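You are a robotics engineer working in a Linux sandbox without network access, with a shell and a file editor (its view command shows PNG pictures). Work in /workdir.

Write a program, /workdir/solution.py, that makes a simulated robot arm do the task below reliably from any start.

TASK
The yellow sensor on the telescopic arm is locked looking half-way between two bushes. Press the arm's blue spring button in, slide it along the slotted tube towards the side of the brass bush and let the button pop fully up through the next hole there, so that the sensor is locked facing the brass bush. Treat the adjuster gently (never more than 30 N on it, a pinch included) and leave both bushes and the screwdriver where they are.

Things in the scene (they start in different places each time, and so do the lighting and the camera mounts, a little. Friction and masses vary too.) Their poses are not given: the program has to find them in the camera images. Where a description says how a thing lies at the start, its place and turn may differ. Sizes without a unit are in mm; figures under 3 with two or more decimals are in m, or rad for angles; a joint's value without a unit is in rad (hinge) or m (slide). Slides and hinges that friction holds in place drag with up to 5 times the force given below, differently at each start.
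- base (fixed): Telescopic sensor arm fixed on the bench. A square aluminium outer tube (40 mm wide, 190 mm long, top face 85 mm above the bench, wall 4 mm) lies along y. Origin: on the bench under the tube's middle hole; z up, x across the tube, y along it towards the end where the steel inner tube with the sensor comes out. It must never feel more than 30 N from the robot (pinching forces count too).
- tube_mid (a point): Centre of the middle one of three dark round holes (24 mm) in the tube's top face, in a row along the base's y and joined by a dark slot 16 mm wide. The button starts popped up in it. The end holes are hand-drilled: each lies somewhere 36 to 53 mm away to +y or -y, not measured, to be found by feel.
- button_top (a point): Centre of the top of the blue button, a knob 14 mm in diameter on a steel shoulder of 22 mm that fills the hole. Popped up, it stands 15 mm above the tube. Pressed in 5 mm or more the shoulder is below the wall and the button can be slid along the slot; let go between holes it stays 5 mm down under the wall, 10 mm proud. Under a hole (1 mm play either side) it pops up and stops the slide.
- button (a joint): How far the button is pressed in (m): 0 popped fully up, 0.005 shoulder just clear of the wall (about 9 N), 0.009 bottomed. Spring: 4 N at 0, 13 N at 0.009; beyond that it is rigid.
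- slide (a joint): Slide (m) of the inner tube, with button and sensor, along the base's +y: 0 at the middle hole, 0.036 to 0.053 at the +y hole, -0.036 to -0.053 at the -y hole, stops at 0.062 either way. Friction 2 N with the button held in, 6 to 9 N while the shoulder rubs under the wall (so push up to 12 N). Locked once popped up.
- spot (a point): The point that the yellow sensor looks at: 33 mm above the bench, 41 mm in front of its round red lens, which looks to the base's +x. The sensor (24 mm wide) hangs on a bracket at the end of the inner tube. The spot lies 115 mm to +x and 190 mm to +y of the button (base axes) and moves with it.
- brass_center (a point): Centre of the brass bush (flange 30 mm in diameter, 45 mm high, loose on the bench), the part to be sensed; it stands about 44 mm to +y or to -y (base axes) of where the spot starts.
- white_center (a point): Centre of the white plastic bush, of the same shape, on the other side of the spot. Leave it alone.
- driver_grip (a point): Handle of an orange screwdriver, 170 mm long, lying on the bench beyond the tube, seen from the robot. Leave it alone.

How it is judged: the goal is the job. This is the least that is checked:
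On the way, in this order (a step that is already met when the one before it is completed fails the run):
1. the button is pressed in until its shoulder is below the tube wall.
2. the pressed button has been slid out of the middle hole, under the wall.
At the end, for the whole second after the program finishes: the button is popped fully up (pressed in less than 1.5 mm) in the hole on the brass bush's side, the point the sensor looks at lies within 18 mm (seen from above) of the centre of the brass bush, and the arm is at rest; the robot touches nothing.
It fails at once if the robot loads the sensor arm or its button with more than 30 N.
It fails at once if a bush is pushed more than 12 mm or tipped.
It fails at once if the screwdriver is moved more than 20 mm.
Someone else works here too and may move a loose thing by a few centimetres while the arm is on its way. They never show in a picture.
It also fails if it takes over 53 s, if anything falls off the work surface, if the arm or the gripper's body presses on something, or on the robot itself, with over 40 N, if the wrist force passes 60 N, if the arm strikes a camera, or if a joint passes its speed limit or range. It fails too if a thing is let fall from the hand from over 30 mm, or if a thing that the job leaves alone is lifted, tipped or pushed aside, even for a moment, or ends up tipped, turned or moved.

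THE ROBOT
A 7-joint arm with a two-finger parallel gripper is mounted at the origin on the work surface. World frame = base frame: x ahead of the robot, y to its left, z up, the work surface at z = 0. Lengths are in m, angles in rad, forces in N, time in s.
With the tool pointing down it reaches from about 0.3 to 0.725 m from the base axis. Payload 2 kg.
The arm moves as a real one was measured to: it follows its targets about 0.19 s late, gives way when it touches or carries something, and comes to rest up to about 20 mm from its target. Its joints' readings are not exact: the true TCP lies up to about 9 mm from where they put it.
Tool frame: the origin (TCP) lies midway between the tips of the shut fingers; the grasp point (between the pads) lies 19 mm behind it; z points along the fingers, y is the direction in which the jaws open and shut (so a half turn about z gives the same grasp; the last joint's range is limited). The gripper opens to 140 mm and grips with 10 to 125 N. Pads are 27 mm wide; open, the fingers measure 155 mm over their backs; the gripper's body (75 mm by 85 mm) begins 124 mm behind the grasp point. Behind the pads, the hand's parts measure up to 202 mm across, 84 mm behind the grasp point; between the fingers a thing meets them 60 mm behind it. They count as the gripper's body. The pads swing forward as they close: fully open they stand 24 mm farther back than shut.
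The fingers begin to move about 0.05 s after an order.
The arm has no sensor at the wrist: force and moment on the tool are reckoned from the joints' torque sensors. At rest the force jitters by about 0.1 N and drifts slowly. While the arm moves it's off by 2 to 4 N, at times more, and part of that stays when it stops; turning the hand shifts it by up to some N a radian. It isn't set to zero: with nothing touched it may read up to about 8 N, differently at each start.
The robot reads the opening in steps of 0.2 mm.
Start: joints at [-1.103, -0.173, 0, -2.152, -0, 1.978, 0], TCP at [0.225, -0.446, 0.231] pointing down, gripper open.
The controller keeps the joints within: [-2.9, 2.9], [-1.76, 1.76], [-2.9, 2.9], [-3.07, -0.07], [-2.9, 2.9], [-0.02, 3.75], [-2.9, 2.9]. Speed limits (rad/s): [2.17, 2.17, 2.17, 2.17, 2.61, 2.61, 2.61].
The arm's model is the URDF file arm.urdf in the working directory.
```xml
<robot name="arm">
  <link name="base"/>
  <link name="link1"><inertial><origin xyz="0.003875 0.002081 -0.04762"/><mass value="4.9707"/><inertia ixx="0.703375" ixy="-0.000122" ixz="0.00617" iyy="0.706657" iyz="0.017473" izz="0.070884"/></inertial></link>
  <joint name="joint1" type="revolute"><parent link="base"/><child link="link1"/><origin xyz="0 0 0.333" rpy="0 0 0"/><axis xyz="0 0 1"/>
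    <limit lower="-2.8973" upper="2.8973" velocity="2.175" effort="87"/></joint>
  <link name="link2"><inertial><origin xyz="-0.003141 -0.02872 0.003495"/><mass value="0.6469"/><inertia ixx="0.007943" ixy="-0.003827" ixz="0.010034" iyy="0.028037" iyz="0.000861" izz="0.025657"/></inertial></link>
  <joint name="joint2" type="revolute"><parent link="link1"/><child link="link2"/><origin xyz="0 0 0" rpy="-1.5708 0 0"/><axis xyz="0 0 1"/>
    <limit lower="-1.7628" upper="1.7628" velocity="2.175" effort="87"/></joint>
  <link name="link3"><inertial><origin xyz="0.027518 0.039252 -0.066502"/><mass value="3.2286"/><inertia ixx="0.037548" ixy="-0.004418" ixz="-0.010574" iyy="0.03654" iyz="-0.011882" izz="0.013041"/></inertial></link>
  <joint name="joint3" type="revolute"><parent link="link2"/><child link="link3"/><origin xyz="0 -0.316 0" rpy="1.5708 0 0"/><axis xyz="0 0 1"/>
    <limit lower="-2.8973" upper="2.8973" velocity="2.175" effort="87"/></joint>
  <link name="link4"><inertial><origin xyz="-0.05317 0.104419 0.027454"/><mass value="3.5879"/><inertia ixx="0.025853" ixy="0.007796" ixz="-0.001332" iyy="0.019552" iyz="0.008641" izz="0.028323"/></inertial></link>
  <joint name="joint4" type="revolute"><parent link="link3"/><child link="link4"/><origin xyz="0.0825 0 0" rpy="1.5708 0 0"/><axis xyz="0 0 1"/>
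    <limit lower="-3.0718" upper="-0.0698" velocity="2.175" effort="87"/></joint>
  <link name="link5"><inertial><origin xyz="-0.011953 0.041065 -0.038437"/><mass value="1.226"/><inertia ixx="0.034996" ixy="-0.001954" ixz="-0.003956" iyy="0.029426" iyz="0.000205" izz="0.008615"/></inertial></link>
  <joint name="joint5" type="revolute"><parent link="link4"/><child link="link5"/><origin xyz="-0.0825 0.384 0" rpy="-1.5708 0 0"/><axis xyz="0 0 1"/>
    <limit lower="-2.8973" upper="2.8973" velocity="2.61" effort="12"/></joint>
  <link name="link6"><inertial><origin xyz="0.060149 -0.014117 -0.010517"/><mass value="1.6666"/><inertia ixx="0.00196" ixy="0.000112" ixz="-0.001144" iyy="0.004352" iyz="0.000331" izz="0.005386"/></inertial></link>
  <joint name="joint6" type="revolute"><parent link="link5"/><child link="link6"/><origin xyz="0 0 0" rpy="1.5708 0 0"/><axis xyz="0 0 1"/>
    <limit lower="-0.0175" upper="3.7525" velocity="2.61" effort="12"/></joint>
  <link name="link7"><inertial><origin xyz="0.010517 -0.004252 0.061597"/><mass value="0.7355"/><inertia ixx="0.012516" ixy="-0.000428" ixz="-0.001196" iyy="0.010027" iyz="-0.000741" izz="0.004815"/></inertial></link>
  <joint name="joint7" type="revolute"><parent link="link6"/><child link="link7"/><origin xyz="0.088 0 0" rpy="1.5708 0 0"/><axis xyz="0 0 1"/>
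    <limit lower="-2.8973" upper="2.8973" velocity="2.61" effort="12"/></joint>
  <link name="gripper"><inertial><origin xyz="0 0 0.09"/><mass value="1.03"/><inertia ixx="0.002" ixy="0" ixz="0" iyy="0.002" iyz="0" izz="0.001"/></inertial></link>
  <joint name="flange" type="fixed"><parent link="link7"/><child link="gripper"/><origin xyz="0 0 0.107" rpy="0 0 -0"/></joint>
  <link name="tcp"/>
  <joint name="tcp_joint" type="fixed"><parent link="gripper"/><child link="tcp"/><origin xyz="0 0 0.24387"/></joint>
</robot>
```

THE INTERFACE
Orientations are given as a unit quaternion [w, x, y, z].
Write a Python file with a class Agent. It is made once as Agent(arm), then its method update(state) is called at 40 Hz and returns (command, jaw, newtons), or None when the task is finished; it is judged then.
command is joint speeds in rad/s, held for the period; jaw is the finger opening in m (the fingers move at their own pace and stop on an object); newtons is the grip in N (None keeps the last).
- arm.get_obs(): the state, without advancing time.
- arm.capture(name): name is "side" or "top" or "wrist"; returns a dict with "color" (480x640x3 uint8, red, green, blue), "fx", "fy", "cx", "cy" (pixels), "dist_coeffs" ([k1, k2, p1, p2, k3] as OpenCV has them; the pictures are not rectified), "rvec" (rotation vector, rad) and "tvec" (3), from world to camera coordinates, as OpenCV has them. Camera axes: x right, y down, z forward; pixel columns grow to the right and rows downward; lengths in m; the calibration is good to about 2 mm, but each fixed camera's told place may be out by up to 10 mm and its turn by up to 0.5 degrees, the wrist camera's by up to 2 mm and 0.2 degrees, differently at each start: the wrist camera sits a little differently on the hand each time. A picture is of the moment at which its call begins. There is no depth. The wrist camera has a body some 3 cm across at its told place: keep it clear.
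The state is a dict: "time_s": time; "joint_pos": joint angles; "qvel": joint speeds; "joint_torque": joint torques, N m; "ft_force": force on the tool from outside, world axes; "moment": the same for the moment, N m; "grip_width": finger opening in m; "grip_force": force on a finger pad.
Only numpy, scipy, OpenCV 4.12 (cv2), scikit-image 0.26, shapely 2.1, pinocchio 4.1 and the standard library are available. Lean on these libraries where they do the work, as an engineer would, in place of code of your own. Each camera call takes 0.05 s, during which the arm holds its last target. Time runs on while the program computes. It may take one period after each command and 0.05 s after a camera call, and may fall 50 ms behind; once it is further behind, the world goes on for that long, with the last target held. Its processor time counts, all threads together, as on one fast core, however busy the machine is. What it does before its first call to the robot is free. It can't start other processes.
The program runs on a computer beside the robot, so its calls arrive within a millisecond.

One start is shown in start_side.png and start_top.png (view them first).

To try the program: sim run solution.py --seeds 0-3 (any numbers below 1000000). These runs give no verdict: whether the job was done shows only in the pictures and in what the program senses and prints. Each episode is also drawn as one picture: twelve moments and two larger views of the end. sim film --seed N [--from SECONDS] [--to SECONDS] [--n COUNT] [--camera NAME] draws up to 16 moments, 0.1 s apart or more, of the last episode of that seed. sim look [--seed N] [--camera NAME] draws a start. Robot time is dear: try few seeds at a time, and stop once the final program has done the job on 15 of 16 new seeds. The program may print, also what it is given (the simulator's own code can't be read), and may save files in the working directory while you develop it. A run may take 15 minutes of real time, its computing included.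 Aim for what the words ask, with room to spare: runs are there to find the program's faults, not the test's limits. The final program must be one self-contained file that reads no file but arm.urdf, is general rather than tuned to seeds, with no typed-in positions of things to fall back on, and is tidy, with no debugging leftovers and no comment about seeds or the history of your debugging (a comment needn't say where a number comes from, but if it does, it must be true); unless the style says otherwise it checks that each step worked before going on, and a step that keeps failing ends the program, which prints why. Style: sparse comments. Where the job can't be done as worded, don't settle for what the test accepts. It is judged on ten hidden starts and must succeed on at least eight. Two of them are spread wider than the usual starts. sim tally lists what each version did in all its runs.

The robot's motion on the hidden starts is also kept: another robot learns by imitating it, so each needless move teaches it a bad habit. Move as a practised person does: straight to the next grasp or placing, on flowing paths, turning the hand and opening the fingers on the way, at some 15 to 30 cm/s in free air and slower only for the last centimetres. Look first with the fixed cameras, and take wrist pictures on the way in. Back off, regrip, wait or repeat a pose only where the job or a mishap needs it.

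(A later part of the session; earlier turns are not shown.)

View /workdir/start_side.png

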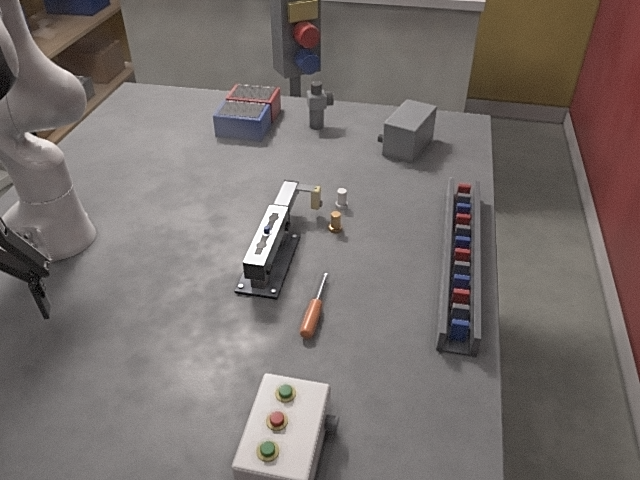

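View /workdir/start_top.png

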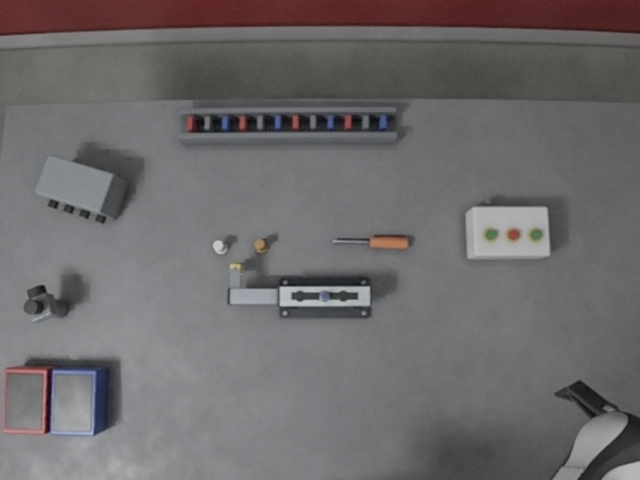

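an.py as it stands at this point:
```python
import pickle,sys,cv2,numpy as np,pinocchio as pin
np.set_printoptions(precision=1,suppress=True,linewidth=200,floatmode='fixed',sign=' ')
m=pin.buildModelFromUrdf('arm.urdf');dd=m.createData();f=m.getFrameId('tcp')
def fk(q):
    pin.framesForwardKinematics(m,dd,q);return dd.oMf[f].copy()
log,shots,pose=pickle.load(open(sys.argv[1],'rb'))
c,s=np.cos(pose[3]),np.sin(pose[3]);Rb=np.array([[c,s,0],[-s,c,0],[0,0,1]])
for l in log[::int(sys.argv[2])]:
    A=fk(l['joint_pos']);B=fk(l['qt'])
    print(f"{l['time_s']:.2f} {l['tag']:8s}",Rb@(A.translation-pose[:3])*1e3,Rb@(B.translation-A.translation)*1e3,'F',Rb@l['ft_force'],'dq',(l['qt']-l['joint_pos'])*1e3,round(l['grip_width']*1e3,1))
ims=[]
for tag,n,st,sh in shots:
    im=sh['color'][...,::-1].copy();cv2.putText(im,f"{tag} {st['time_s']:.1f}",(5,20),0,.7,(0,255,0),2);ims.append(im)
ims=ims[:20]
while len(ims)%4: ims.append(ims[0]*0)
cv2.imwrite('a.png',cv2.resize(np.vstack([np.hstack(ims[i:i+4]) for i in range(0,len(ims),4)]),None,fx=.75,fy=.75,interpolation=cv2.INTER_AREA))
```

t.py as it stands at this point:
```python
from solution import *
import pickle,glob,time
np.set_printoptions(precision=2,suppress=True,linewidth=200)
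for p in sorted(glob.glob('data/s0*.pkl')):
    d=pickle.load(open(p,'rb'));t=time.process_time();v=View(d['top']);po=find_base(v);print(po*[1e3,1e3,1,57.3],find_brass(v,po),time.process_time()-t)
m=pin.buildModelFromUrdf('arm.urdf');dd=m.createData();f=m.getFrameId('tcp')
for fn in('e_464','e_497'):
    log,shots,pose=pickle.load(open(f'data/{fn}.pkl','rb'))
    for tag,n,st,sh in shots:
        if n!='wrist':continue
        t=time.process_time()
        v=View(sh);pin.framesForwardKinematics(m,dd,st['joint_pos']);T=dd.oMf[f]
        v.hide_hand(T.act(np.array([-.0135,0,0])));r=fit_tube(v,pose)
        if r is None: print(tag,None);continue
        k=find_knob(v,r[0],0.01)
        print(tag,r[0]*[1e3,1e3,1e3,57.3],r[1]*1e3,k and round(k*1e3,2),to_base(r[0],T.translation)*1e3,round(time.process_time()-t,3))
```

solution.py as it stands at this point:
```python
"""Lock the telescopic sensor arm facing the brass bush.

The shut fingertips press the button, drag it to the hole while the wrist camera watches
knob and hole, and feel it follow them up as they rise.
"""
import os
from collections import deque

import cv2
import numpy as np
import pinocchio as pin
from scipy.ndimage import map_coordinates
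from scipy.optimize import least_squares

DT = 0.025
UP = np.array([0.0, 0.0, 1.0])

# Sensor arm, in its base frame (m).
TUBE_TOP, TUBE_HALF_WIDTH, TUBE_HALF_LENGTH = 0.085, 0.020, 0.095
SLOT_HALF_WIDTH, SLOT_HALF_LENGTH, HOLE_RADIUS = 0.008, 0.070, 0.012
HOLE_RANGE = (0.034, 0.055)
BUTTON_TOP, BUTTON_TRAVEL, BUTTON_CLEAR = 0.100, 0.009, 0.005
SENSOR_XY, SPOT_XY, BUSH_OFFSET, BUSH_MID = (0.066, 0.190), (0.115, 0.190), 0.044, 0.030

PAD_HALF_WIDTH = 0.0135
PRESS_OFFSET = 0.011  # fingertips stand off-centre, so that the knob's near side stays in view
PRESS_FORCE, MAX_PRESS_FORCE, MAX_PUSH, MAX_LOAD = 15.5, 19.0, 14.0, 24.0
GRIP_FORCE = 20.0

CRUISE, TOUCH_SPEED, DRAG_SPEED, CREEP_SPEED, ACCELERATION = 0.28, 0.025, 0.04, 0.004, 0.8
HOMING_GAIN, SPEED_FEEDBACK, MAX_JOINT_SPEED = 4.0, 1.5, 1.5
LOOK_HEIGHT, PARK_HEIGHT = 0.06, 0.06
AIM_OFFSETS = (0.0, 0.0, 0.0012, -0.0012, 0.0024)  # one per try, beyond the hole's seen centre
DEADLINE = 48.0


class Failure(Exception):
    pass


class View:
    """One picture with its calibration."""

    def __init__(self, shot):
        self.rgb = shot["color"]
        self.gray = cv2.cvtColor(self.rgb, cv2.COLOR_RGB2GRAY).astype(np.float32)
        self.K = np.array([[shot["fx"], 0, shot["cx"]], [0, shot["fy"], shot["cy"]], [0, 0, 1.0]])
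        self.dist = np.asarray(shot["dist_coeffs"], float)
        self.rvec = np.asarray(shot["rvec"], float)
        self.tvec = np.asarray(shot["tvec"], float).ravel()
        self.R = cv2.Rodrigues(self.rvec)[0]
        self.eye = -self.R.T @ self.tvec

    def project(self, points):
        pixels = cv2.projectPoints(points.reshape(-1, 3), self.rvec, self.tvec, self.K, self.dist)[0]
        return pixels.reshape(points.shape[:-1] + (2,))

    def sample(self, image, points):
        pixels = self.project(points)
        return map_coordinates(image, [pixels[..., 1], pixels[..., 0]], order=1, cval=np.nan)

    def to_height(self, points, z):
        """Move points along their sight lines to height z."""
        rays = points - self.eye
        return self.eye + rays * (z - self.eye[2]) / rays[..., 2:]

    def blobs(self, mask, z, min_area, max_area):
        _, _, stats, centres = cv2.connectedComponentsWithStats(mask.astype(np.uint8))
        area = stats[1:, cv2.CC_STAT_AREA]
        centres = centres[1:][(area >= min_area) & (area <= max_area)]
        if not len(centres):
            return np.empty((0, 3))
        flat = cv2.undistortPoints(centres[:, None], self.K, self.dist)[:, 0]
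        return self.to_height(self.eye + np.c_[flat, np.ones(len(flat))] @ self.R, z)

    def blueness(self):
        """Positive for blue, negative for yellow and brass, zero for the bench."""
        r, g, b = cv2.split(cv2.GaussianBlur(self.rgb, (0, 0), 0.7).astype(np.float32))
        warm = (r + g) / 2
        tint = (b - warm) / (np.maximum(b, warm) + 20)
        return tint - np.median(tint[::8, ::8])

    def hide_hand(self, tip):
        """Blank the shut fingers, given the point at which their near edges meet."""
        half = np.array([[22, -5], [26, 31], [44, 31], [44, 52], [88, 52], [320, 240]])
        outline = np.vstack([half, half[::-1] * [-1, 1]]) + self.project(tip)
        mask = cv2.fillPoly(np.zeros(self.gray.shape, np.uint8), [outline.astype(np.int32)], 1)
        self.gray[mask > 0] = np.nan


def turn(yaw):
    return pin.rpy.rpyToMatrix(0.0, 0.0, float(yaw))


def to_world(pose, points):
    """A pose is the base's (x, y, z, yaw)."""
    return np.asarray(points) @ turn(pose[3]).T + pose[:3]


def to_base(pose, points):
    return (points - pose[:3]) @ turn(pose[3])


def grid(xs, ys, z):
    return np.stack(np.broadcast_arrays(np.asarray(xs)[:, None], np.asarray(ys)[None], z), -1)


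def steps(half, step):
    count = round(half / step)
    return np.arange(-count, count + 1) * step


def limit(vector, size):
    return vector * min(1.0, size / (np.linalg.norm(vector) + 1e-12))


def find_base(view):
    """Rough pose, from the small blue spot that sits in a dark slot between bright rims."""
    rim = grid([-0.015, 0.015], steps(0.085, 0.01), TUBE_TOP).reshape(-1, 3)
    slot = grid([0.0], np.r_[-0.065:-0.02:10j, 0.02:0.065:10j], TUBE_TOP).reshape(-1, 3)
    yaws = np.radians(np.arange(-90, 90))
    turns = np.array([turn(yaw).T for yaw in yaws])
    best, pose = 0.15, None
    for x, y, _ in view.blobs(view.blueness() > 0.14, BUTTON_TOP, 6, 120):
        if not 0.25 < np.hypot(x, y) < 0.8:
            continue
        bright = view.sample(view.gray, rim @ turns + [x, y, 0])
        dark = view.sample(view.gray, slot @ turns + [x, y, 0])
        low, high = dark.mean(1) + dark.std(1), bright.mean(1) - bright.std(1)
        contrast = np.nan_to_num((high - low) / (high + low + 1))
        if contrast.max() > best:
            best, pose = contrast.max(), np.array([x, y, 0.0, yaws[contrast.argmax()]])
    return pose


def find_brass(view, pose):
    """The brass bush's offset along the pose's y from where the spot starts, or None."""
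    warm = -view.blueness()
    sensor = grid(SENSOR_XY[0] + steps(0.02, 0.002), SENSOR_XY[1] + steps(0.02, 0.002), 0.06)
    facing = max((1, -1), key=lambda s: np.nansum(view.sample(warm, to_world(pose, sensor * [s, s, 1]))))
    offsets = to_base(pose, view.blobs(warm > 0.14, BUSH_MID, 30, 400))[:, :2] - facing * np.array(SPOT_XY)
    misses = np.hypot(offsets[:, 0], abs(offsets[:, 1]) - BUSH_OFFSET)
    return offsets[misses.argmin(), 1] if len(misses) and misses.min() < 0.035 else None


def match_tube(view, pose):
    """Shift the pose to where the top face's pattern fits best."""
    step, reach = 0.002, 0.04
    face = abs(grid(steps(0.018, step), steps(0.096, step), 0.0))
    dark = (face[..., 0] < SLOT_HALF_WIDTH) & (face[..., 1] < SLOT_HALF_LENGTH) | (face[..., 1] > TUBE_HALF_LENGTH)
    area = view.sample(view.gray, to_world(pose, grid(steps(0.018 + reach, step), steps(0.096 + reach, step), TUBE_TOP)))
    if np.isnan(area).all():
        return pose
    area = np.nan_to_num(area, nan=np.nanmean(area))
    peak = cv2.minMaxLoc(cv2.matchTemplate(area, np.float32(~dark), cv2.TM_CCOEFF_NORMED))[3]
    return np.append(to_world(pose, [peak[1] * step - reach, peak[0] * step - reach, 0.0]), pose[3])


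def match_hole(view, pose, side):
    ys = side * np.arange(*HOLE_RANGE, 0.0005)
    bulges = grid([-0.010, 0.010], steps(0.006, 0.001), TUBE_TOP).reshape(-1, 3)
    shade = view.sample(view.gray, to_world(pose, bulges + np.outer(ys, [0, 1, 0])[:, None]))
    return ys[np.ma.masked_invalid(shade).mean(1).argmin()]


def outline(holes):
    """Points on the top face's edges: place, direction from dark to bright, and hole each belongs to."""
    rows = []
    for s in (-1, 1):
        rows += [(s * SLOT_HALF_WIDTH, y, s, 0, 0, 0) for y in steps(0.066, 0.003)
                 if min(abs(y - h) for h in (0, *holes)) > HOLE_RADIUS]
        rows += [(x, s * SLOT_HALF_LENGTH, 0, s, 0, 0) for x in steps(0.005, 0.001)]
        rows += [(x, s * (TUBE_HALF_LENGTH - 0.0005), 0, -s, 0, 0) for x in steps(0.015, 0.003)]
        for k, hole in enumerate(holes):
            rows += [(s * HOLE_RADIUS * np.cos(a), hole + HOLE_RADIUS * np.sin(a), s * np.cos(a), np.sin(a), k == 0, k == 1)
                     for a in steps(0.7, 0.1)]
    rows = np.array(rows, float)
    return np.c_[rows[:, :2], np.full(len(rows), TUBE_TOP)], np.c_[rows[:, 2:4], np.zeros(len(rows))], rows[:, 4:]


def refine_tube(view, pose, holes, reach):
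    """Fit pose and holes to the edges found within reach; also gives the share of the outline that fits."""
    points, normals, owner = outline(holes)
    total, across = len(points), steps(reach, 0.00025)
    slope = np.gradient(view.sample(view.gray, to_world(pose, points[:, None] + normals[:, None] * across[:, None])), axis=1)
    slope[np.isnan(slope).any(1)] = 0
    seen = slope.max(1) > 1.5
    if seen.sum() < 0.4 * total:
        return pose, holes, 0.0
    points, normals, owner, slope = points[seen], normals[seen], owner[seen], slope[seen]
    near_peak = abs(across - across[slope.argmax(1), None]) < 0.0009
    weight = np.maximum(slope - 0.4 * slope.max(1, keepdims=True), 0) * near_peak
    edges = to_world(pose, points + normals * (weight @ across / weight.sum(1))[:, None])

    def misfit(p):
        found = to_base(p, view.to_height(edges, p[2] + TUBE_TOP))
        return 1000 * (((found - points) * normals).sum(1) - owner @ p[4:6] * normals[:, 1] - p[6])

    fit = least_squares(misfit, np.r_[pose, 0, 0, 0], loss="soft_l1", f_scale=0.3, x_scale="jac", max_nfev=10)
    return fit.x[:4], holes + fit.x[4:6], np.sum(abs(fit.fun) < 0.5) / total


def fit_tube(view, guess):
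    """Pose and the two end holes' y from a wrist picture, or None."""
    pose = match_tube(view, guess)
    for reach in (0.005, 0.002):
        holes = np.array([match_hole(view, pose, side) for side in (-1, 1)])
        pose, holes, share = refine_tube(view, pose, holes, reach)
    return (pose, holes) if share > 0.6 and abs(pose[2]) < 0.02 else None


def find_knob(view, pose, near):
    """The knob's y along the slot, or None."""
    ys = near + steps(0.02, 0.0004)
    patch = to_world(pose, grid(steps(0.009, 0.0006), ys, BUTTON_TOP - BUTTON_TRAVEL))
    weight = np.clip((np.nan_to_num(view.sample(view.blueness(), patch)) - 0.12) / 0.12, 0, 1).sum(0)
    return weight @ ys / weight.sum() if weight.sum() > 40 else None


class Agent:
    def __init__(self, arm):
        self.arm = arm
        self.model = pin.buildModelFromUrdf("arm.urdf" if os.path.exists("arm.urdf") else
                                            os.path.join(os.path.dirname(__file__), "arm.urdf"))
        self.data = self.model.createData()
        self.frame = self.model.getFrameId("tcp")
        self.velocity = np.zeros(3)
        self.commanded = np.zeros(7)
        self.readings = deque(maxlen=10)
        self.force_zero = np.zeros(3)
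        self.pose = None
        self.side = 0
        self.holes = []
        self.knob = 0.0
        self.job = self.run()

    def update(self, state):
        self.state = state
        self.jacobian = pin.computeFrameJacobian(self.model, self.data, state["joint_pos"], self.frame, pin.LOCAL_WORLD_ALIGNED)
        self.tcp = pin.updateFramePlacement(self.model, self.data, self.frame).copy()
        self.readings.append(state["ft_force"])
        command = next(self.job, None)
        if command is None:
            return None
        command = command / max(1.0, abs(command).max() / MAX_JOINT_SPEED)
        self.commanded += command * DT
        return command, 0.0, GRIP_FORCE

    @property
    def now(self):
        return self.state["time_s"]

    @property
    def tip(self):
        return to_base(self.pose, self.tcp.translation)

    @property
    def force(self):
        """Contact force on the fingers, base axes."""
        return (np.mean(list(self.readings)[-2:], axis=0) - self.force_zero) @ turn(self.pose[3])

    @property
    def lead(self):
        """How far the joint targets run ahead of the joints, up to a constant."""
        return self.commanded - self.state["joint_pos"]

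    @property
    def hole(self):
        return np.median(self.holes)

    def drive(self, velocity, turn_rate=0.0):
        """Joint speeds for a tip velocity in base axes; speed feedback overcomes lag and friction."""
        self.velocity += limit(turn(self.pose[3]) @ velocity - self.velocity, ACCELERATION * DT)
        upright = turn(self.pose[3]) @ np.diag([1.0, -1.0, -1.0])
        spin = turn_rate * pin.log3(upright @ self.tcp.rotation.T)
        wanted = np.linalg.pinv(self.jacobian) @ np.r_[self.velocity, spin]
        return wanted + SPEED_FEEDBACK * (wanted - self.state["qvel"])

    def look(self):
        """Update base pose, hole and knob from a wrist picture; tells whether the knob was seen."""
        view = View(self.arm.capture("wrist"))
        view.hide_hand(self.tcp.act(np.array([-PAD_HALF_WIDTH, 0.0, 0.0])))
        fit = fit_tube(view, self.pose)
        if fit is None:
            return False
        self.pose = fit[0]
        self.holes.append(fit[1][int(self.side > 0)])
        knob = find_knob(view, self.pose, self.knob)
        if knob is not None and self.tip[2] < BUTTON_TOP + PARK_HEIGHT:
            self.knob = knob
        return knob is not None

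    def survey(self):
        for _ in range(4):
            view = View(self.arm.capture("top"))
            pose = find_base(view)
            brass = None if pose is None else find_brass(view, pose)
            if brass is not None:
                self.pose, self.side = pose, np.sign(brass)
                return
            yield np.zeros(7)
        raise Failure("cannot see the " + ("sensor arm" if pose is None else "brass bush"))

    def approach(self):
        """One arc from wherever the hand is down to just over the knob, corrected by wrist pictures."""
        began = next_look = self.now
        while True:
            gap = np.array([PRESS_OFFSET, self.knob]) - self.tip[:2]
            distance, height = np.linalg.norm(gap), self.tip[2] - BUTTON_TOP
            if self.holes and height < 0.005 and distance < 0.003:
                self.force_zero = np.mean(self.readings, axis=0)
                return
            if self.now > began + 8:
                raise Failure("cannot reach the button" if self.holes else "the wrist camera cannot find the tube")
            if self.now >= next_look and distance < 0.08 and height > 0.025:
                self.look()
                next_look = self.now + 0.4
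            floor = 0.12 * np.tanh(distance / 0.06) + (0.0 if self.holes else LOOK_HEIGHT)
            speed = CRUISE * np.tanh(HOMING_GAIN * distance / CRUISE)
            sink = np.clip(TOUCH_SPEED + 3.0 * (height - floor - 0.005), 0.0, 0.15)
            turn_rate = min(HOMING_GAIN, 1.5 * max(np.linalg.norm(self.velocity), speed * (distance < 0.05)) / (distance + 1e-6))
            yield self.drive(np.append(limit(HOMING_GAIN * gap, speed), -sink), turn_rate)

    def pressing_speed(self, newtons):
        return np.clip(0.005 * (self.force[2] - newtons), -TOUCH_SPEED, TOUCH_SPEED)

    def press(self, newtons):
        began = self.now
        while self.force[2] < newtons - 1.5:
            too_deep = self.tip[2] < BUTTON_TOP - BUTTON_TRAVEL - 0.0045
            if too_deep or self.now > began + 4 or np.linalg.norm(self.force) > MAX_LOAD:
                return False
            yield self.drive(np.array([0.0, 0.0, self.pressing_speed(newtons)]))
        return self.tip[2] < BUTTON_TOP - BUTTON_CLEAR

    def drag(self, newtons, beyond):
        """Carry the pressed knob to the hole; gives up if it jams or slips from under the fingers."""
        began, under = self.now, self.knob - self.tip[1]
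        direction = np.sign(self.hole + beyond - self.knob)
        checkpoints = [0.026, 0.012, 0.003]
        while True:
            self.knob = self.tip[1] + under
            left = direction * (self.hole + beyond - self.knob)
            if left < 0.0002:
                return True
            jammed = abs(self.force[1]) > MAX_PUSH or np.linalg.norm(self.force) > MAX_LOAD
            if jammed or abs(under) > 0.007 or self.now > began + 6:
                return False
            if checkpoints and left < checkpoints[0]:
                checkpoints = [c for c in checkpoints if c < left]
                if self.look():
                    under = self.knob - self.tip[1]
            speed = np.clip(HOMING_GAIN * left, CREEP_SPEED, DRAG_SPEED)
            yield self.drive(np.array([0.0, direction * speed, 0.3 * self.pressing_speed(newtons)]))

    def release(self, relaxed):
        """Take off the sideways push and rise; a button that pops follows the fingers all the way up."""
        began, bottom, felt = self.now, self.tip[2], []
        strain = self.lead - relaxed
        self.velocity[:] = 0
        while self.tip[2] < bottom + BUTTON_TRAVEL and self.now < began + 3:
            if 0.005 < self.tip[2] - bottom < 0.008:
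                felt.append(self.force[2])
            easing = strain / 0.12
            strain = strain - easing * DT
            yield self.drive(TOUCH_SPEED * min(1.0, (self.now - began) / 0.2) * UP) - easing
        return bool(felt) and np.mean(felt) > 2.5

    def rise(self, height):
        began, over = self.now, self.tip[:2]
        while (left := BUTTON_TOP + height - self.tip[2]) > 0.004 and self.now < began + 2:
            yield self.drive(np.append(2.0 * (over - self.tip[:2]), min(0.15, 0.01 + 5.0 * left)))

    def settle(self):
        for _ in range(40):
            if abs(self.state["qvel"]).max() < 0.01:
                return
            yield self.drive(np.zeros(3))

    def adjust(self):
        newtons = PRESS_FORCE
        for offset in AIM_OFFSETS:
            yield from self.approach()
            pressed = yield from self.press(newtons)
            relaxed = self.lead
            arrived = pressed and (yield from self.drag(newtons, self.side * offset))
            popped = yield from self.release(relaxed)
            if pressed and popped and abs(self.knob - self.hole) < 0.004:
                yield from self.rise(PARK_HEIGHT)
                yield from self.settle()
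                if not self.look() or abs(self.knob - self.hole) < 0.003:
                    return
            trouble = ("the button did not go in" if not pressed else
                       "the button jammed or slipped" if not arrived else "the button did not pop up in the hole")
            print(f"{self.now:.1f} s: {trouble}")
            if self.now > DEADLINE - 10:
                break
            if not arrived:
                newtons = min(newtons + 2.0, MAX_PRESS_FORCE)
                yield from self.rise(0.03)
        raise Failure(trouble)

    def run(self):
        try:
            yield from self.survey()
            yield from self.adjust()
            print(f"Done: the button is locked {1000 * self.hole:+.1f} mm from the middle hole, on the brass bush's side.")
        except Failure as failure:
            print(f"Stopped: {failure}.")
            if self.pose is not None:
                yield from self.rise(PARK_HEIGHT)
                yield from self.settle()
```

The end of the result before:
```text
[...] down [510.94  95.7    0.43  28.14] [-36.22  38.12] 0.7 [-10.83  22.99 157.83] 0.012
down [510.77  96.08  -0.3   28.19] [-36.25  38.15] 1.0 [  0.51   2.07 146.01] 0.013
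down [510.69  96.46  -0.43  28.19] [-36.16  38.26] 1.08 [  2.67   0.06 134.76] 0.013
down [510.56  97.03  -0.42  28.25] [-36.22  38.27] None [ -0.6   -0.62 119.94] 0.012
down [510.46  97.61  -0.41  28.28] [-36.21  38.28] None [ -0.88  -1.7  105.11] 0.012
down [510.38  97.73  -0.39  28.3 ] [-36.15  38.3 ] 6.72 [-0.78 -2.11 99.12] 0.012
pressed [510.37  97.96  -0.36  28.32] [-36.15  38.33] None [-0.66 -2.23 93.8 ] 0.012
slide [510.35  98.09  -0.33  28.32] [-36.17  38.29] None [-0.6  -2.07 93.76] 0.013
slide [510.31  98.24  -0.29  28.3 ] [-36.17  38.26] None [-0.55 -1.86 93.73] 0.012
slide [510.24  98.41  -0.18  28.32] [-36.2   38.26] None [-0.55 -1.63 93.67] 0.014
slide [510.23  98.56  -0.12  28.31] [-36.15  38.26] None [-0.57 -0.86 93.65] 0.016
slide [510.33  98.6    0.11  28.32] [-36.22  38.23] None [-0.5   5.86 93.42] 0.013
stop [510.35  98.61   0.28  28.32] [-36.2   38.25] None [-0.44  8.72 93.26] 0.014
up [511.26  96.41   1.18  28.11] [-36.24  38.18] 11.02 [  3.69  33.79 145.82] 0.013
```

```bash
cd /workdir; cat > t2.py <<'E'
from solution import *
import pickle,glob,time
np.set_printoptions(precision=2,suppress=True,linewidth=200)
def six(view,pose,holes):
    points, normals, owner = outline(holes)
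    ex=np.array([[s*.02,y,TUBE_TOP] for s in(-1,) for y in steps(.09,.005)]);points=np.r_[points,ex];normals=np.r_[normals,np.tile([1,0,0],(len(ex),1))];owner=np.r_[owner,np.zeros((len(ex),2))]
    across=steps(.002,.00025)
    slope = np.gradient(view.sample(view.gray, to_world(pose, points[:, None] + normals[:, None] * across[:, None])), axis=1)
    slope[np.isnan(slope).any(1)] = 0
    seen = slope.max(1) > 1.5
    points, normals, owner, slope = points[seen], normals[seen], owner[seen], slope[seen]
    near_peak = abs(across - across[slope.argmax(1), None]) < 0.0009
    weight = np.maximum(slope - 0.4 * slope.max(1, keepdims=True), 0) * near_peak
    edges = to_world(pose, points + normals * (weight @ across / weight.sum(1))[:, None])
    E=to_base(pose,edges)-[0,0,TUBE_TOP];C=to_base(pose,view.eye)-[0,0,TUBE_TOP]
    def mis(p):
        R=pin.exp3(p[3:6]);e=(E-p[:3])@R;c=(C-p[:3])@R
        f=c+(e-c)*(-c[2])/(e-c)[:,2:]
        return 1000*(((f-points)*normals).sum(1)-owner@p[6:8]*normals[:,1]-p[8]-(points[:,0]<-.019)*p[9]-(abs(points[:,1])>.094)*p[10])
    r=least_squares(mis,np.zeros(11),loss='soft_l1',f_scale=.2,x_scale='jac')
    return r.x*1e3,np.median(abs(r.fun))
m=pin.buildModelFromUrdf('arm.urdf');dd=m.createData();f=m.getFrameId('tcp')
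for fn in('e_464','e_497'):
    log,shots,pose=pickle.load(open(f'data/{fn}.pkl','rb'))
    for tag,n,st,sh in shots:
        if n!='wrist':continue
        v=View(sh);pin.framesForwardKinematics(m,dd,st['joint_pos']);T=dd.oMf[f]
        v.hide_hand(T.act(np.array([-.0135,0,0])));r=fit_tube(v,pose)
        if r is None: continue
        print(tag,*six(v,*r),pin.log3(turn(r[0][3]).T@T.rotation@np.diag([1.,-1,-1]))*1e3)
E
python3 t2.py
```

```text
fly [ -0.1    1.1    0.32 -46.18 -14.64 -13.06  -0.78  -0.72  -0.2    0.14   0.31] 0.06774847947988463 [ -3.73  12.04 -43.57]
hold [ -0.14   1.06   0.43 -45.29 -13.46 -12.42  -0.73  -0.74  -0.2    0.14   0.36] 0.08061197162975361 [ -1.61  11.48 -34.91]
down [ -0.12   1.06   0.36 -45.52 -10.15 -12.48  -0.73  -0.73  -0.19   0.11   0.33] 0.08022854445245535 [ -1.61  11.47 -34.89]
down [ -0.28   1.12   0.94 -45.9  -24.84 -12.08  -0.73  -0.78  -0.23   0.27   0.46] 0.058475472401845204 [  7.56   4.79 -34.48]
down [ -0.38   1.1    1.23 -44.   -22.22 -12.21  -0.71  -0.82  -0.25   0.28   0.51] 0.06490769208704344 [ 12.9    4.31 -34.86]
down [ -0.35   1.07   1.06 -39.89 -13.84 -12.4   -0.69  -0.79  -0.21   0.22   0.49] 0.05570802673277911 [ 12.9    3.84 -34.4 ]
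down [ -0.37   1.07   1.04 -37.31 -14.08 -12.51  -0.68  -0.76  -0.21   0.21   0.52] 0.06133342553075583 [ 14.41   3.09 -30.85]
down [ -0.36   1.08   0.97 -36.35 -12.11 -12.5   -0.73  -0.79  -0.2    0.18   0.52] 0.05753748449175322 [  7.81   2.49 -21.29]
pressed [ -0.4    1.12   1.05 -36.62 -19.06 -12.59  -0.72  -0.85  -0.22   0.28   0.61] 0.05539575915024825 [ -1.4    3.54 -19.52]
slide [ -0.39   1.06   1.02 -35.73 -17.11 -12.08  -0.68  -0.81  -0.2    0.23   0.55] 0.055364492995723366 [ -3.39   4.8  -19.73]
slide [ -0.31   1.11   0.82 -36.22 -12.13 -12.33  -0.75  -0.82  -0.19   0.19   0.52] 0.06554495561905269 [ -9.23   4.08 -20.45]
slide [ -0.26   1.07   0.68 -34.9   -9.49 -12.04  -0.67  -0.79  -0.19   0.14   0.51] 0.06469280713955805 [-14.94   5.15 -19.15]
slide [ -0.16   1.04   0.4  -33.61  -7.94 -11.71  -0.65  -0.75  -0.16   0.13   0.48] 0.0607146631257883 [-19.87   7.16 -16.8 ]
slide [ -0.04   1.06   0.09 -35.08  -7.33 -12.    -0.69  -0.79  -0.15   0.09   0.43] 0.062360530256666755 [-24.81   9.08 -14.4 ]
stop [ -0.02   1.06   0.04 -35.29 -10.84 -12.07  -0.69  -0.79  -0.16   0.1    0.47] 0.05469253449073025 [-27.38   9.58 -13.11]
up [  0.14   0.84  -0.55 -37.38 -12.18  -9.79  -0.58  -0.61  -0.17   0.11   0.4 ] 0.06908463961543962 [-19.27   3.33 -27.98]
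fly [ -0.41   1.05   1.16 -40.02 -20.19 -11.27  -0.53  -0.06  -0.28   0.27   0.92] 0.06392121979847018 [  2.52   7.15 -14.79]
hold [ -0.33   1.08   0.99 -41.07 -12.21 -11.47  -0.59  -0.95  -0.2    0.12   0.8 ] 0.07691586307427556 [ 5.41  6.46 -5.71]
down [ -0.33   1.06   1.01 -40.23 -11.98 -11.34  -0.58  -0.94  -0.2    0.12   0.8 ] 0.07791040933874797 [ 5.41  6.46 -5.79]
down [ -0.6    1.18   2.06 -46.56 -28.45 -11.96  -0.66  -1.17  -0.26   0.35   0.93] 0.07884674691540705 [5.65 8.33 4.61]
down [ -0.63   1.16   2.14 -44.9  -23.17 -11.78  -0.71  -1.17  -0.25   0.32   0.94] 0.08245795978099331 [12.53  7.32  8.65]
down [ -0.7    1.17   2.16 -43.11 -19.78 -12.47  -0.67  -1.21  -0.24   0.3    0.98] 0.06933191747941184 [12.53  7.24 12.79]
down [ -0.71   1.14   2.03 -40.54 -20.36 -12.32  -0.71  -1.2   -0.24   0.29   0.96] 0.0814541910615304 [13.67  6.92 21.34]
down [ -0.72   1.21   2.04 -41.58 -21.77 -12.9   -0.74  -1.24  -0.25   0.3    1.  ] 0.07583430284479997 [ 9.57  6.78 16.71]
pressed [ -0.67   1.23   1.87 -40.26 -16.19 -12.91  -0.76  -1.25  -0.22   0.24   0.97] 0.08336396099276124 [ 0.55  7.3  15.34]
slide [ -0.63   1.25   1.76 -40.69 -14.06 -13.06  -0.78  -1.25  -0.2    0.23   0.93] 0.07656898506392557 [-2.66  8.23 15.12]
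slide [ -0.64   1.24   1.76 -40.1  -16.95 -12.7   -0.74  -1.24  -0.22   0.26   0.96] 0.06920279229434659 [-8.12  9.63 14.81]
slide [ -0.61   1.25   1.68 -40.04 -18.54 -12.77  -0.71  -1.24  -0.22   0.26   0.97] 0.07686932268517613 [-16.56   7.11  14.08]
slide [ -0.59   1.22   1.6  -38.05 -20.53 -12.25  -0.67  -1.23  -0.23   0.28   0.98] 0.08803696795363275 [-24.53   4.    13.72]
slide [ -0.52   1.21   1.41 -35.74 -19.4  -11.66  -0.65  -1.15  -0.24   0.28   1.01] 0.07853496960450447 [-27.85   4.28  14.89]
stop [ -0.48   1.17   1.28 -34.29 -17.32 -11.24  -0.59  -1.09  -0.24   0.27   1.01] 0.0812444355964138 [-29.49   4.17  15.57]
up [ -0.25   1.03   0.69 -36.46 -12.01  -8.78  -0.52  -1.08  -0.2    0.17   0.92] 0.06828538791942093 [-14.79  -3.88   7.42]
```

```bash
cd /workdir; cat > ed.py <<'E'
s=open('solution.py').read()
def rep(a,b,n=1):
    global s
    assert s.count(a)>=1,a
    s=s.replace(a,b)
def between(a,b,new):
    global s
    i=s.index(a);j=s.index(b,i);s=s[:i]+new+s[j:]
between('    def to_height','    def blobs','')
rep('''        return self.to_height(self.eye + np.c_[flat, np.ones(len(flat))] @ self.R, z)''','''        return to_height(self.eye, self.eye + np.c_[flat, np.ones(len(flat))] @ self.R, z)''')
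between('def turn(yaw)','def grid','''def axes(pose):
    """A pose is the base's (x, y, z, roll, pitch, yaw) in the frame that the joint readings imply."""
    return pin.rpy.rpyToMatrix(pose[3:6])


def to_world(pose, points):
    return np.asarray(points) @ axes(pose).T + pose[:3]


def to_base(pose, points):
    return (points - pose[:3]) @ axes(pose)


def to_height(eye, points, z):
    """Move points along their sight lines to height z."""
    rays = points - eye
    return eye + rays * (z - eye[2]) / rays[..., 2:]


''')
rep('turn(yaw).T for','pin.rpy.rotate("z", yaw).T for')
rep('np.array([x, y, 0.0, yaws','np.array([x, y, 0.0, 0.0, 0.0, yaws')
rep('0.0]), pose[3])','0.0]), pose[3:])')
rep('turn(self.pose[3])','axes(self.pose)')
between('def outline','def fit_tube','''def outline(holes):
    """Points on the top face's edges: place, direction from dark to bright, and kind of edge."""
    rows = [(-TUBE_HALF_WIDTH, y, 1, 0, SIDE) for y in steps(0.09, 0.006)]
    for s in (-1, 1):
        rows += [(s * SLOT_HALF_WIDTH, y, s, 0, SLOT) for y in steps(0.066, 0.003)
                 if min(abs(y - h) for h in (0, *holes)) > HOLE_RADIUS]
        rows += [(x, s * SLOT_HALF_LENGTH, 0, s, SLOT) for x in steps(0.005, 0.001)]
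        rows += [(x, s * TUBE_HALF_LENGTH, 0, -s, END) for x in steps(0.015, 0.003)]
        for kind, hole in zip((MINUS_HOLE, PLUS_HOLE), holes):
            rows += [(s * HOLE_RADIUS * np.cos(a), hole + HOLE_RADIUS * np.sin(a), s * np.cos(a), np.sin(a), kind)
                     for a in steps(0.7, 0.1)]
    x, y, nx, ny, kind = np.array(rows, float).T
    return np.c_[x, y, np.full_like(x, TUBE_TOP)], np.c_[nx, ny, np.zeros_like(x)], kind


def refine_tube(view, pose, holes, reach):
    """Fit pose and holes to the edges found within reach; also gives the share of the outline that fits."""
    points, normals, kind = outline(holes)
    across = steps(reach, 0.00025)
    profiles = view.sample(view.gray, to_world(pose, points[:, None] + normals[:, None] * across[:, None]))
    slope = np.gradient(profiles, axis=1)
    slope[np.isnan(slope).any(1)] = 0
    seen = slope.max(1) > 1.5
    if seen.mean() < 0.4:
        return pose, holes, 0.0
    points, normals, kind, slope = points[seen], normals[seen], kind[seen], slope[seen]
    near_peak = abs(across - across[slope.argmax(1), None]) < 0.0009
    weight = np.maximum(slope - 0.4 * slope.max(1, keepdims=True), 0) * near_peak
    edges = to_world(pose, points + normals * (weight @ across / weight.sum(1))[:, None])
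    # Unknown besides the pose: where the two holes lie, and how far each kind of edge seems to be displaced.
    extras = np.c_[(kind == MINUS_HOLE) * normals[:, 1], (kind == PLUS_HOLE) * normals[:, 1],
                   kind >= SLOT, kind == END, kind == SIDE]

    def misfit(p):
        found = to_height(to_base(p, view.eye), to_base(p, edges), TUBE_TOP)
        error_mm = 1000 * (((found - points) * normals).sum(1) - extras @ p[6:])
        return np.r_[error_mm, 3 * p[3], 15 * p[4], 100 * p[6:]]

    fit = least_squares(misfit, np.r_[pose, np.zeros(5)], loss="soft_l1", f_scale=0.3, x_scale="jac", max_nfev=10)
    return fit.x[:6], holes + fit.x[6:8], np.sum(abs(fit.fun[:len(edges)]) < 0.5) / len(seen)


''')
rep('HOLE_RANGE = (0.034, 0.055)\n','HOLE_RANGE = (0.034, 0.055)\nSIDE, END, SLOT, MINUS_HOLE, PLUS_HOLE = range(5)\n')
rep('for reach in (0.005, 0.002)','for reach in (0.005, 0.003, 0.002)')
rep('abs(pose[2]) < 0.02 else','abs(pose[2]) < 0.02 and abs(pose[3:5]).max() < 0.12 else')
between('    def look','    def survey','''    def look(self):
        """Update base pose and hole from a wrist picture; gives the knob's y if that shows too."""
        view = View(self.arm.capture("wrist"))
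        view.hide_hand(self.tcp.act(np.array([-PAD_HALF_WIDTH, 0.0, 0.0])))
        fit = fit_tube(view, self.pose)
        if fit is None:
            return None
        self.pose = fit[0]
        self.holes.append(fit[1][int(self.side > 0)])
        return find_knob(view, self.pose, self.knob)

''')
rep('''                if self.look():
                    under = self.knob - self.tip[1]''','''                if (knob := self.look()) is not None:
                    under = knob - self.tip[1]''')
between('            if pressed and popped and','            trouble =','''            if popped or not arrived:
                yield from self.rise(PARK_HEIGHT if arrived else 0.03)
                yield from self.settle()
                if (knob := self.look()) is not None:
                    self.knob = knob
                if popped and abs(self.knob - self.hole) < 0.003:
                    return
''')
rep('''MAX_PRESS_FORCE)
                yield from self.rise(0.03)
''','MAX_PRESS_FORCE)\n')
open('solution.py','w').write(s)
E
python3 ed.py; sed -i 's/\[1e3,1e3,1,57.3\]/[1e3,1e3,1,1,1,57.3]/; s/\[1e3,1e3,1e3,57.3\]/[1e3,1e3,1e3,1e3,1e3,57.3]/' t.py; python3 t.py
cat > hook.py <<'E'

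import pickle
_A=Agent
class _Arm:
    def __init__(s,a,ag): s.a=a;s.ag=ag
    def capture(s,n):
        r=s.a.capture(n); s.ag.shots.append((s.ag.tag,n,s.ag.state,r)); return r
class Agent(_A):
    def __init__(s,arm):
        super().__init__(_Arm(arm,s)); s.shots=[];s.log=[];s.tag=''
    def look(s):
        n=len(s.holes);k=super().look()
        print(f"{s.now:.2f} {s.tag} fit={len(s.holes)>n} tip",np.round(s.tip*1e3,1),'tilt',np.round(s.pose[3:5]*1e3),'hole',s.holes and round(s.holes[-1]*1e3,2),'knob',k and round(k*1e3,2))
        return k
    def update(s,st):
        c=super().update(st)
        g=s.job
        while g is not None and g.gi_frame is not None: s.tag=g.gi_code.co_name; g=g.gi_yieldfrom
        if s.pose is not None: s.log.append(dict(st,tag=s.tag,tip=s.tip,F=s.force,cmd=None if c is None else c[0],knob=s.knob,v=(s.jacobian@st['qvel'])[:3]@axes(s.pose),lead=(s.jacobian@(s.lead+s.shots[0][2]['joint_pos']))[:3]@axes(s.pose),rot=pin.log3(axes(s.pose).T@s.tcp.rotation@np.diag([1.,-1,-1]))))
        if c is None:
            name='/workdir/data/r_%d_%d.pkl'%(s.pose[0]*1000,s.pose[1]*1000) if s.pose is not None else '/workdir/data/r_none.pkl'
            print(name,'yaw',s.pose is not None and round(s.pose[5]*57.3));pickle.dump((s.log,s.shots,s.pose),open(name,'wb'))
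        return c
E
cat > an.py <<'E'
import pickle,sys,cv2,numpy as np
np.set_printoptions(precision=1,suppress=True,linewidth=200,formatter={'float':lambda x:f'{x:6.1f}'})
log,shots,pose=pickle.load(open(sys.argv[1],'rb'))
for l in log[::int(sys.argv[2])]:
    print(f"{l['time_s']:.2f} {l['tag']:8s}",l['tip']*1e3,'v',l['v']*1e3,'lead',l['lead']*1e3,'F',l['F'],'rot',l['rot']*1e3)
ims=[]
for tag,n,st,sh in shots:
    im=sh['color'][...,::-1].copy();cv2.putText(im,f"{tag} {st['time_s']:.1f}",(5,20),0,.7,(0,255,0),2);ims.append(im)
ims=ims[:12]
while len(ims)%3: ims.append(ims[0]*0)
cv2.imwrite('a.png',np.vstack([np.hstack(ims[i:i+3]) for i in range(0,len(ims),3)]))
E

```

```text
[452.88 -56.77   0.     0.     0.   -35.  ] 0.050356074280161645 0.02710246000000005
[596.53 -92.24   0.     0.     0.    18.  ] 0.037705541663510894 0.013447699999999951
[497.14 112.68   0.     0.     0.    28.  ] -0.04747342053649872 0.014127899999999971
[464.36 -30.08   0.     0.     0.    25.  ] 0.037979156316621965 0.014501860000000089
[537.83  65.36   0.     0.     0.     0.  ] -0.05125881872701438 0.013660410000000067
[532.47  26.03   0.     0.     0.    12.  ] 0.03942813867875558 0.013844870000000009
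[504.05   7.37   0.     0.     0.   -17.  ] 0.04183490666113071 0.013549040000000012
[507.34  97.9    0.     0.     0.    -2.  ] -0.04434886254820852 0.013043819999999817
Traceback (most recent call last):
  File "/workdir/t.py", line 13, in <module>
    v.hide_hand(T.act(np.array([-.0135,0,0])));r=fit_tube(v,pose)
                                                 ~~~~~~~~^^^^^^^^
  File "/workdir/solution.py", line 212, in fit_tube
    pose = match_tube(view, guess)
  File "/workdir/solution.py", line 153, in match_tube
    area = view.sample(view.gray, to_world(pose, grid(steps(0.018 + reach, step), steps(0.096 + reach, step), TUBE_TOP)))
                                  ~~~~~~~~^^^^^^^^^^^^^^^^^^^^^^^^^^^^^^^^^^^^^^^^^^^^^^^^^^^^^^^^^^^^^^^^^^^^^^^^^^^^^^
  File "/workdir/solution.py", line 93, in to_world
    return np.asarray(points) @ axes(pose).T + pose[:3]
                                ~~~~^^^^^^
  File "/workdir/solution.py", line 89, in axes
    return pin.rpy.rpyToMatrix(pose[3:6])
           ~~~~~~~~~~~~~~~~~~~^^^^^^^^^^^
Boost.Python.ArgumentError: Python argument types in
    None.rpyToMatrix(numpy.ndarray)
did not match C++ signature:
    rpyToMatrix(Eigen::MatrixBase<Eigen::Matrix<double, 3, 1, 0, 3, 1> > rpy)
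    rpyToMatrix(double roll, double pitch, double yaw)
```

```bash
cd /workdir; sed -i 's/r=fit_tube(v,pose)/r=fit_tube(v,np.r_[pose[:3],0,0,pose[3]])/' t.py; python3 t.py | tail -36; cat solution.py hook.py > dev.py; sim run dev.py --seeds 0-1
```

```text
fly None
fly [469.02 -41.34   2.04 -77.17 -29.73  23.73] [-47.42  52.35] 0.63 [-37.14 -22.51 162.32] 0.033
fly [467.35 -39.81   1.08 -46.56  -4.09  24.3 ] [-39.04  52.64] -1.75 [ -8.     2.94 157.94] 0.026
hold [467.51 -39.69   1.11 -46.39  -5.97  24.32] [-39.01  52.62] -1.34 [ -5.67   3.77 157.63] 0.027
down [467.52 -39.78   1.12 -47.6   -5.67  24.3 ] [-39.02  52.61] -1.37 [ -5.69   3.66 157.62] 0.026
down [467.98 -38.98   1.34 -45.97 -13.56  24.39] [-38.99  52.63] -0.09 [  1.63  -1.03 144.85] 0.025
down [467.81 -38.45   1.44 -44.6  -13.91  24.42] [-38.96  52.57] -0.13 [  1.39  -4.8  132.53] 0.025
down [467.31 -37.74   1.3  -41.16  -8.87  24.47] [-38.98  52.58] None [ -1.92  -4.73 117.99] 0.027
down [467.22 -36.96   1.29 -38.56  -8.79  24.53] [-38.94  52.57] None [ -2.66  -5.31 103.23] 0.025
down [466.68 -36.83   1.14 -37.85  -1.78  24.54] [-38.99  52.62] 5.91 [-2.79 -5.4  97.51] 0.026
pressed [467.23 -36.12   1.16 -36.15  -9.87  24.6 ] [-38.98  52.6 ] 5.44 [-2.58 -5.5  92.01] 0.027
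slide [467.28 -36.05   1.07 -36.94 -10.    24.58] [-38.98  52.63] 5.55 [-2.51 -5.36 92.06] 0.027
slide [466.94 -36.12   1.07 -37.63  -5.22  24.55] [-39.    52.62] 5.9 [-2.54 -4.87 92.1 ] 0.027
slide [467.05 -35.96   1.1  -35.99  -5.58  24.58] [-38.92  52.64] None [-2.61  0.08 92.27] 0.028
slide [467.22 -35.77   1.11 -34.53  -6.08  24.61] [-38.96  52.68] 17.15 [-2.67  6.36 92.49] 0.027
slide [467.31 -35.87   1.14 -36.39  -4.6   24.59] [-38.96  52.62] None [-2.75 12.53 92.72] 0.029
stop [467.33 -35.82   1.18 -35.67  -4.21  24.58] [-38.93  52.64] None [-2.78 15.25 92.77] 0.028
up [467.93 -38.48   1.4  -39.35  -4.66  24.47] [-38.93  52.74] 21.78 [  1.7   29.25 144.35] 0.028
fly None
fly None
fly [512.38  93.83   1.51 -39.36 -10.12  27.5 ] [-36.74  37.4 ] -0.44 [-13.56  17.93 158.16] 0.025
hold [512.23  93.62   1.49 -41.62  -6.26  27.46] [-36.86  37.15] -0.55 [-10.31  18.75 157.76] 0.025
down [512.2   93.65   1.46 -40.96  -5.95  27.47] [-36.85  37.17] -0.53 [-10.33  18.82 157.77] 0.025
down [512.74  93.99   1.71 -46.09 -15.84  27.51] [-36.94  37.02] -0.42 [  1.99  -1.81 144.05] 0.027
down [512.47  94.42   1.73 -44.31 -14.77  27.52] [-36.9   37.12] -0.35 [  3.99  -3.15 132.55] 0.026
down [512.11  95.03   1.75 -43.01 -13.46  27.54] [-36.89  37.08] None [  0.54  -3.19 117.75] 0.025
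down [511.95  95.77   1.63 -40.78 -13.76  27.58] [-36.95  37.1 ] None [  0.09  -3.59 103.01] 0.025
down [511.97  95.97   1.67 -41.   -15.37  27.57] [-36.91  37.08] 5.21 [ 0.15 -3.8  97.  ] 0.025
pressed [511.72  96.16   1.57 -40.7  -12.3   27.57] [-36.93  37.08] None [ 0.13 -3.75 91.79] 0.026
slide [511.63  96.27   1.5  -40.43 -11.    27.58] [-36.95  37.06] None [ 0.15 -3.59 91.87] 0.025
slide [511.66  96.53   1.51 -39.59 -12.26  27.59] [-36.91  37.05] None [ 0.2  -3.36 91.88] 0.025
slide [511.62  96.71   1.5  -39.62 -12.15  27.58] [-36.91  37.05] None [ 0.16 -3.14 91.94] 0.025
slide [511.66  97.04   1.45 -37.72 -13.2   27.61] [-36.83  37.07] None [ 0.1  -2.33 92.06] 0.025
slide [511.6   97.2    1.48 -35.53 -11.47  27.65] [-36.9   37.12] None [ 0.01  4.4  92.28] 0.025
stop [511.52  97.28   1.54 -33.62 -10.51  27.68] [-36.79  37.2 ] None [ 0.01  7.33 92.3 ] 0.025
up [512.57  94.69   1.81 -37.36  -6.87  27.59] [-36.79  37.08] 9.79 [  4.03  30.51 146.4 ] 0.025
seed 0: ran (10.3 s)
  peaks (forces smoothed over 0.04 s; joint_speed as a share of its limit): {'wrist_N': 19.86, 'joint_speed': 0.31}
  printed:
    1.80 approach fit=True tip [-49.3 -36.4 220.7] tilt [-55. -17.] hole 52.55 knob -0.16
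    2.20 approach fit=True tip [ 20.1   6.3 198.7] tilt [-58. -13.] hole 52.51 knob -0.86
    2.60 approach fit=True tip [ 12.4  -6.9 141.2] tilt [-47. -16.] hole 52.58 knob -0.4
    5.40 drag fit=True tip [11.2 24.6 93.2] tilt [-35.  -7.] hole 52.68 knob 24.95
    5.85 drag fit=True tip [10.9 41.1 94. ] tilt [-38.  -5.] hole 52.71 knob 41.48
    6.03 drag fit=True tip [10.3 49.4 95.5] tilt [-44.  16.] hole 52.56 knob 49.64
    8.95 settle fit=True tip [ 12.3  56.6 162.9] tilt [-34.  -6.] hole 52.66 knob 51.49
    Done: the button is locked +52.6 mm from the middle hole, on the brass bush's side.
    /workdir/data/r_468_-38.pkl yaw 25
seed 1: ran (11.12 s)
  peaks (forces smoothed over 0.04 s; joint_speed as a share of its limit): {'wrist_N': 20.09, 'joint_speed': 0.32}
  printed:
    2.30 approach fit=True tip [-49.6 -18.3 218.9] tilt [-55. -46.] hole -36.53 knob 2.09
    2.70 approach fit=True tip [ 14.4  16.4 200. ] tilt [-43.  -6.] hole -36.79 knob -0.7
    3.10 approach fit=True tip [ 12.7  -7.7 141.6] tilt [-46.  -8.] hole -36.88 knob -0.4
    6.95 drag fit=True tip [ 11.7 -11.3  91.8] tilt [-42. -13.] hole -36.9 knob -10.23
    7.40 drag fit=True tip [ 11.9 -26.8  91. ] tilt [-43. -16.] hole -37.0 knob -25.77
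    7.55 drag fit=True tip [ 12.1 -35.7  90.7] tilt [-43. -22.] hole -37.0 knob -34.74
    9.78 settle fit=True tip [ 13.6 -32.9 163.1] tilt [-49. -24.] hole -36.74 knob -38.34
    Done: the button is locked -36.9 mm from the middle hole, on the brass bush's side.
    /workdir/data/r_513_93.pkl yaw 27
seed 0 drawn, picture: /workdir/pics/film_12_0.png
seed 1 drawn, picture: /workdir/pics/film_12_1.png
2 run
```

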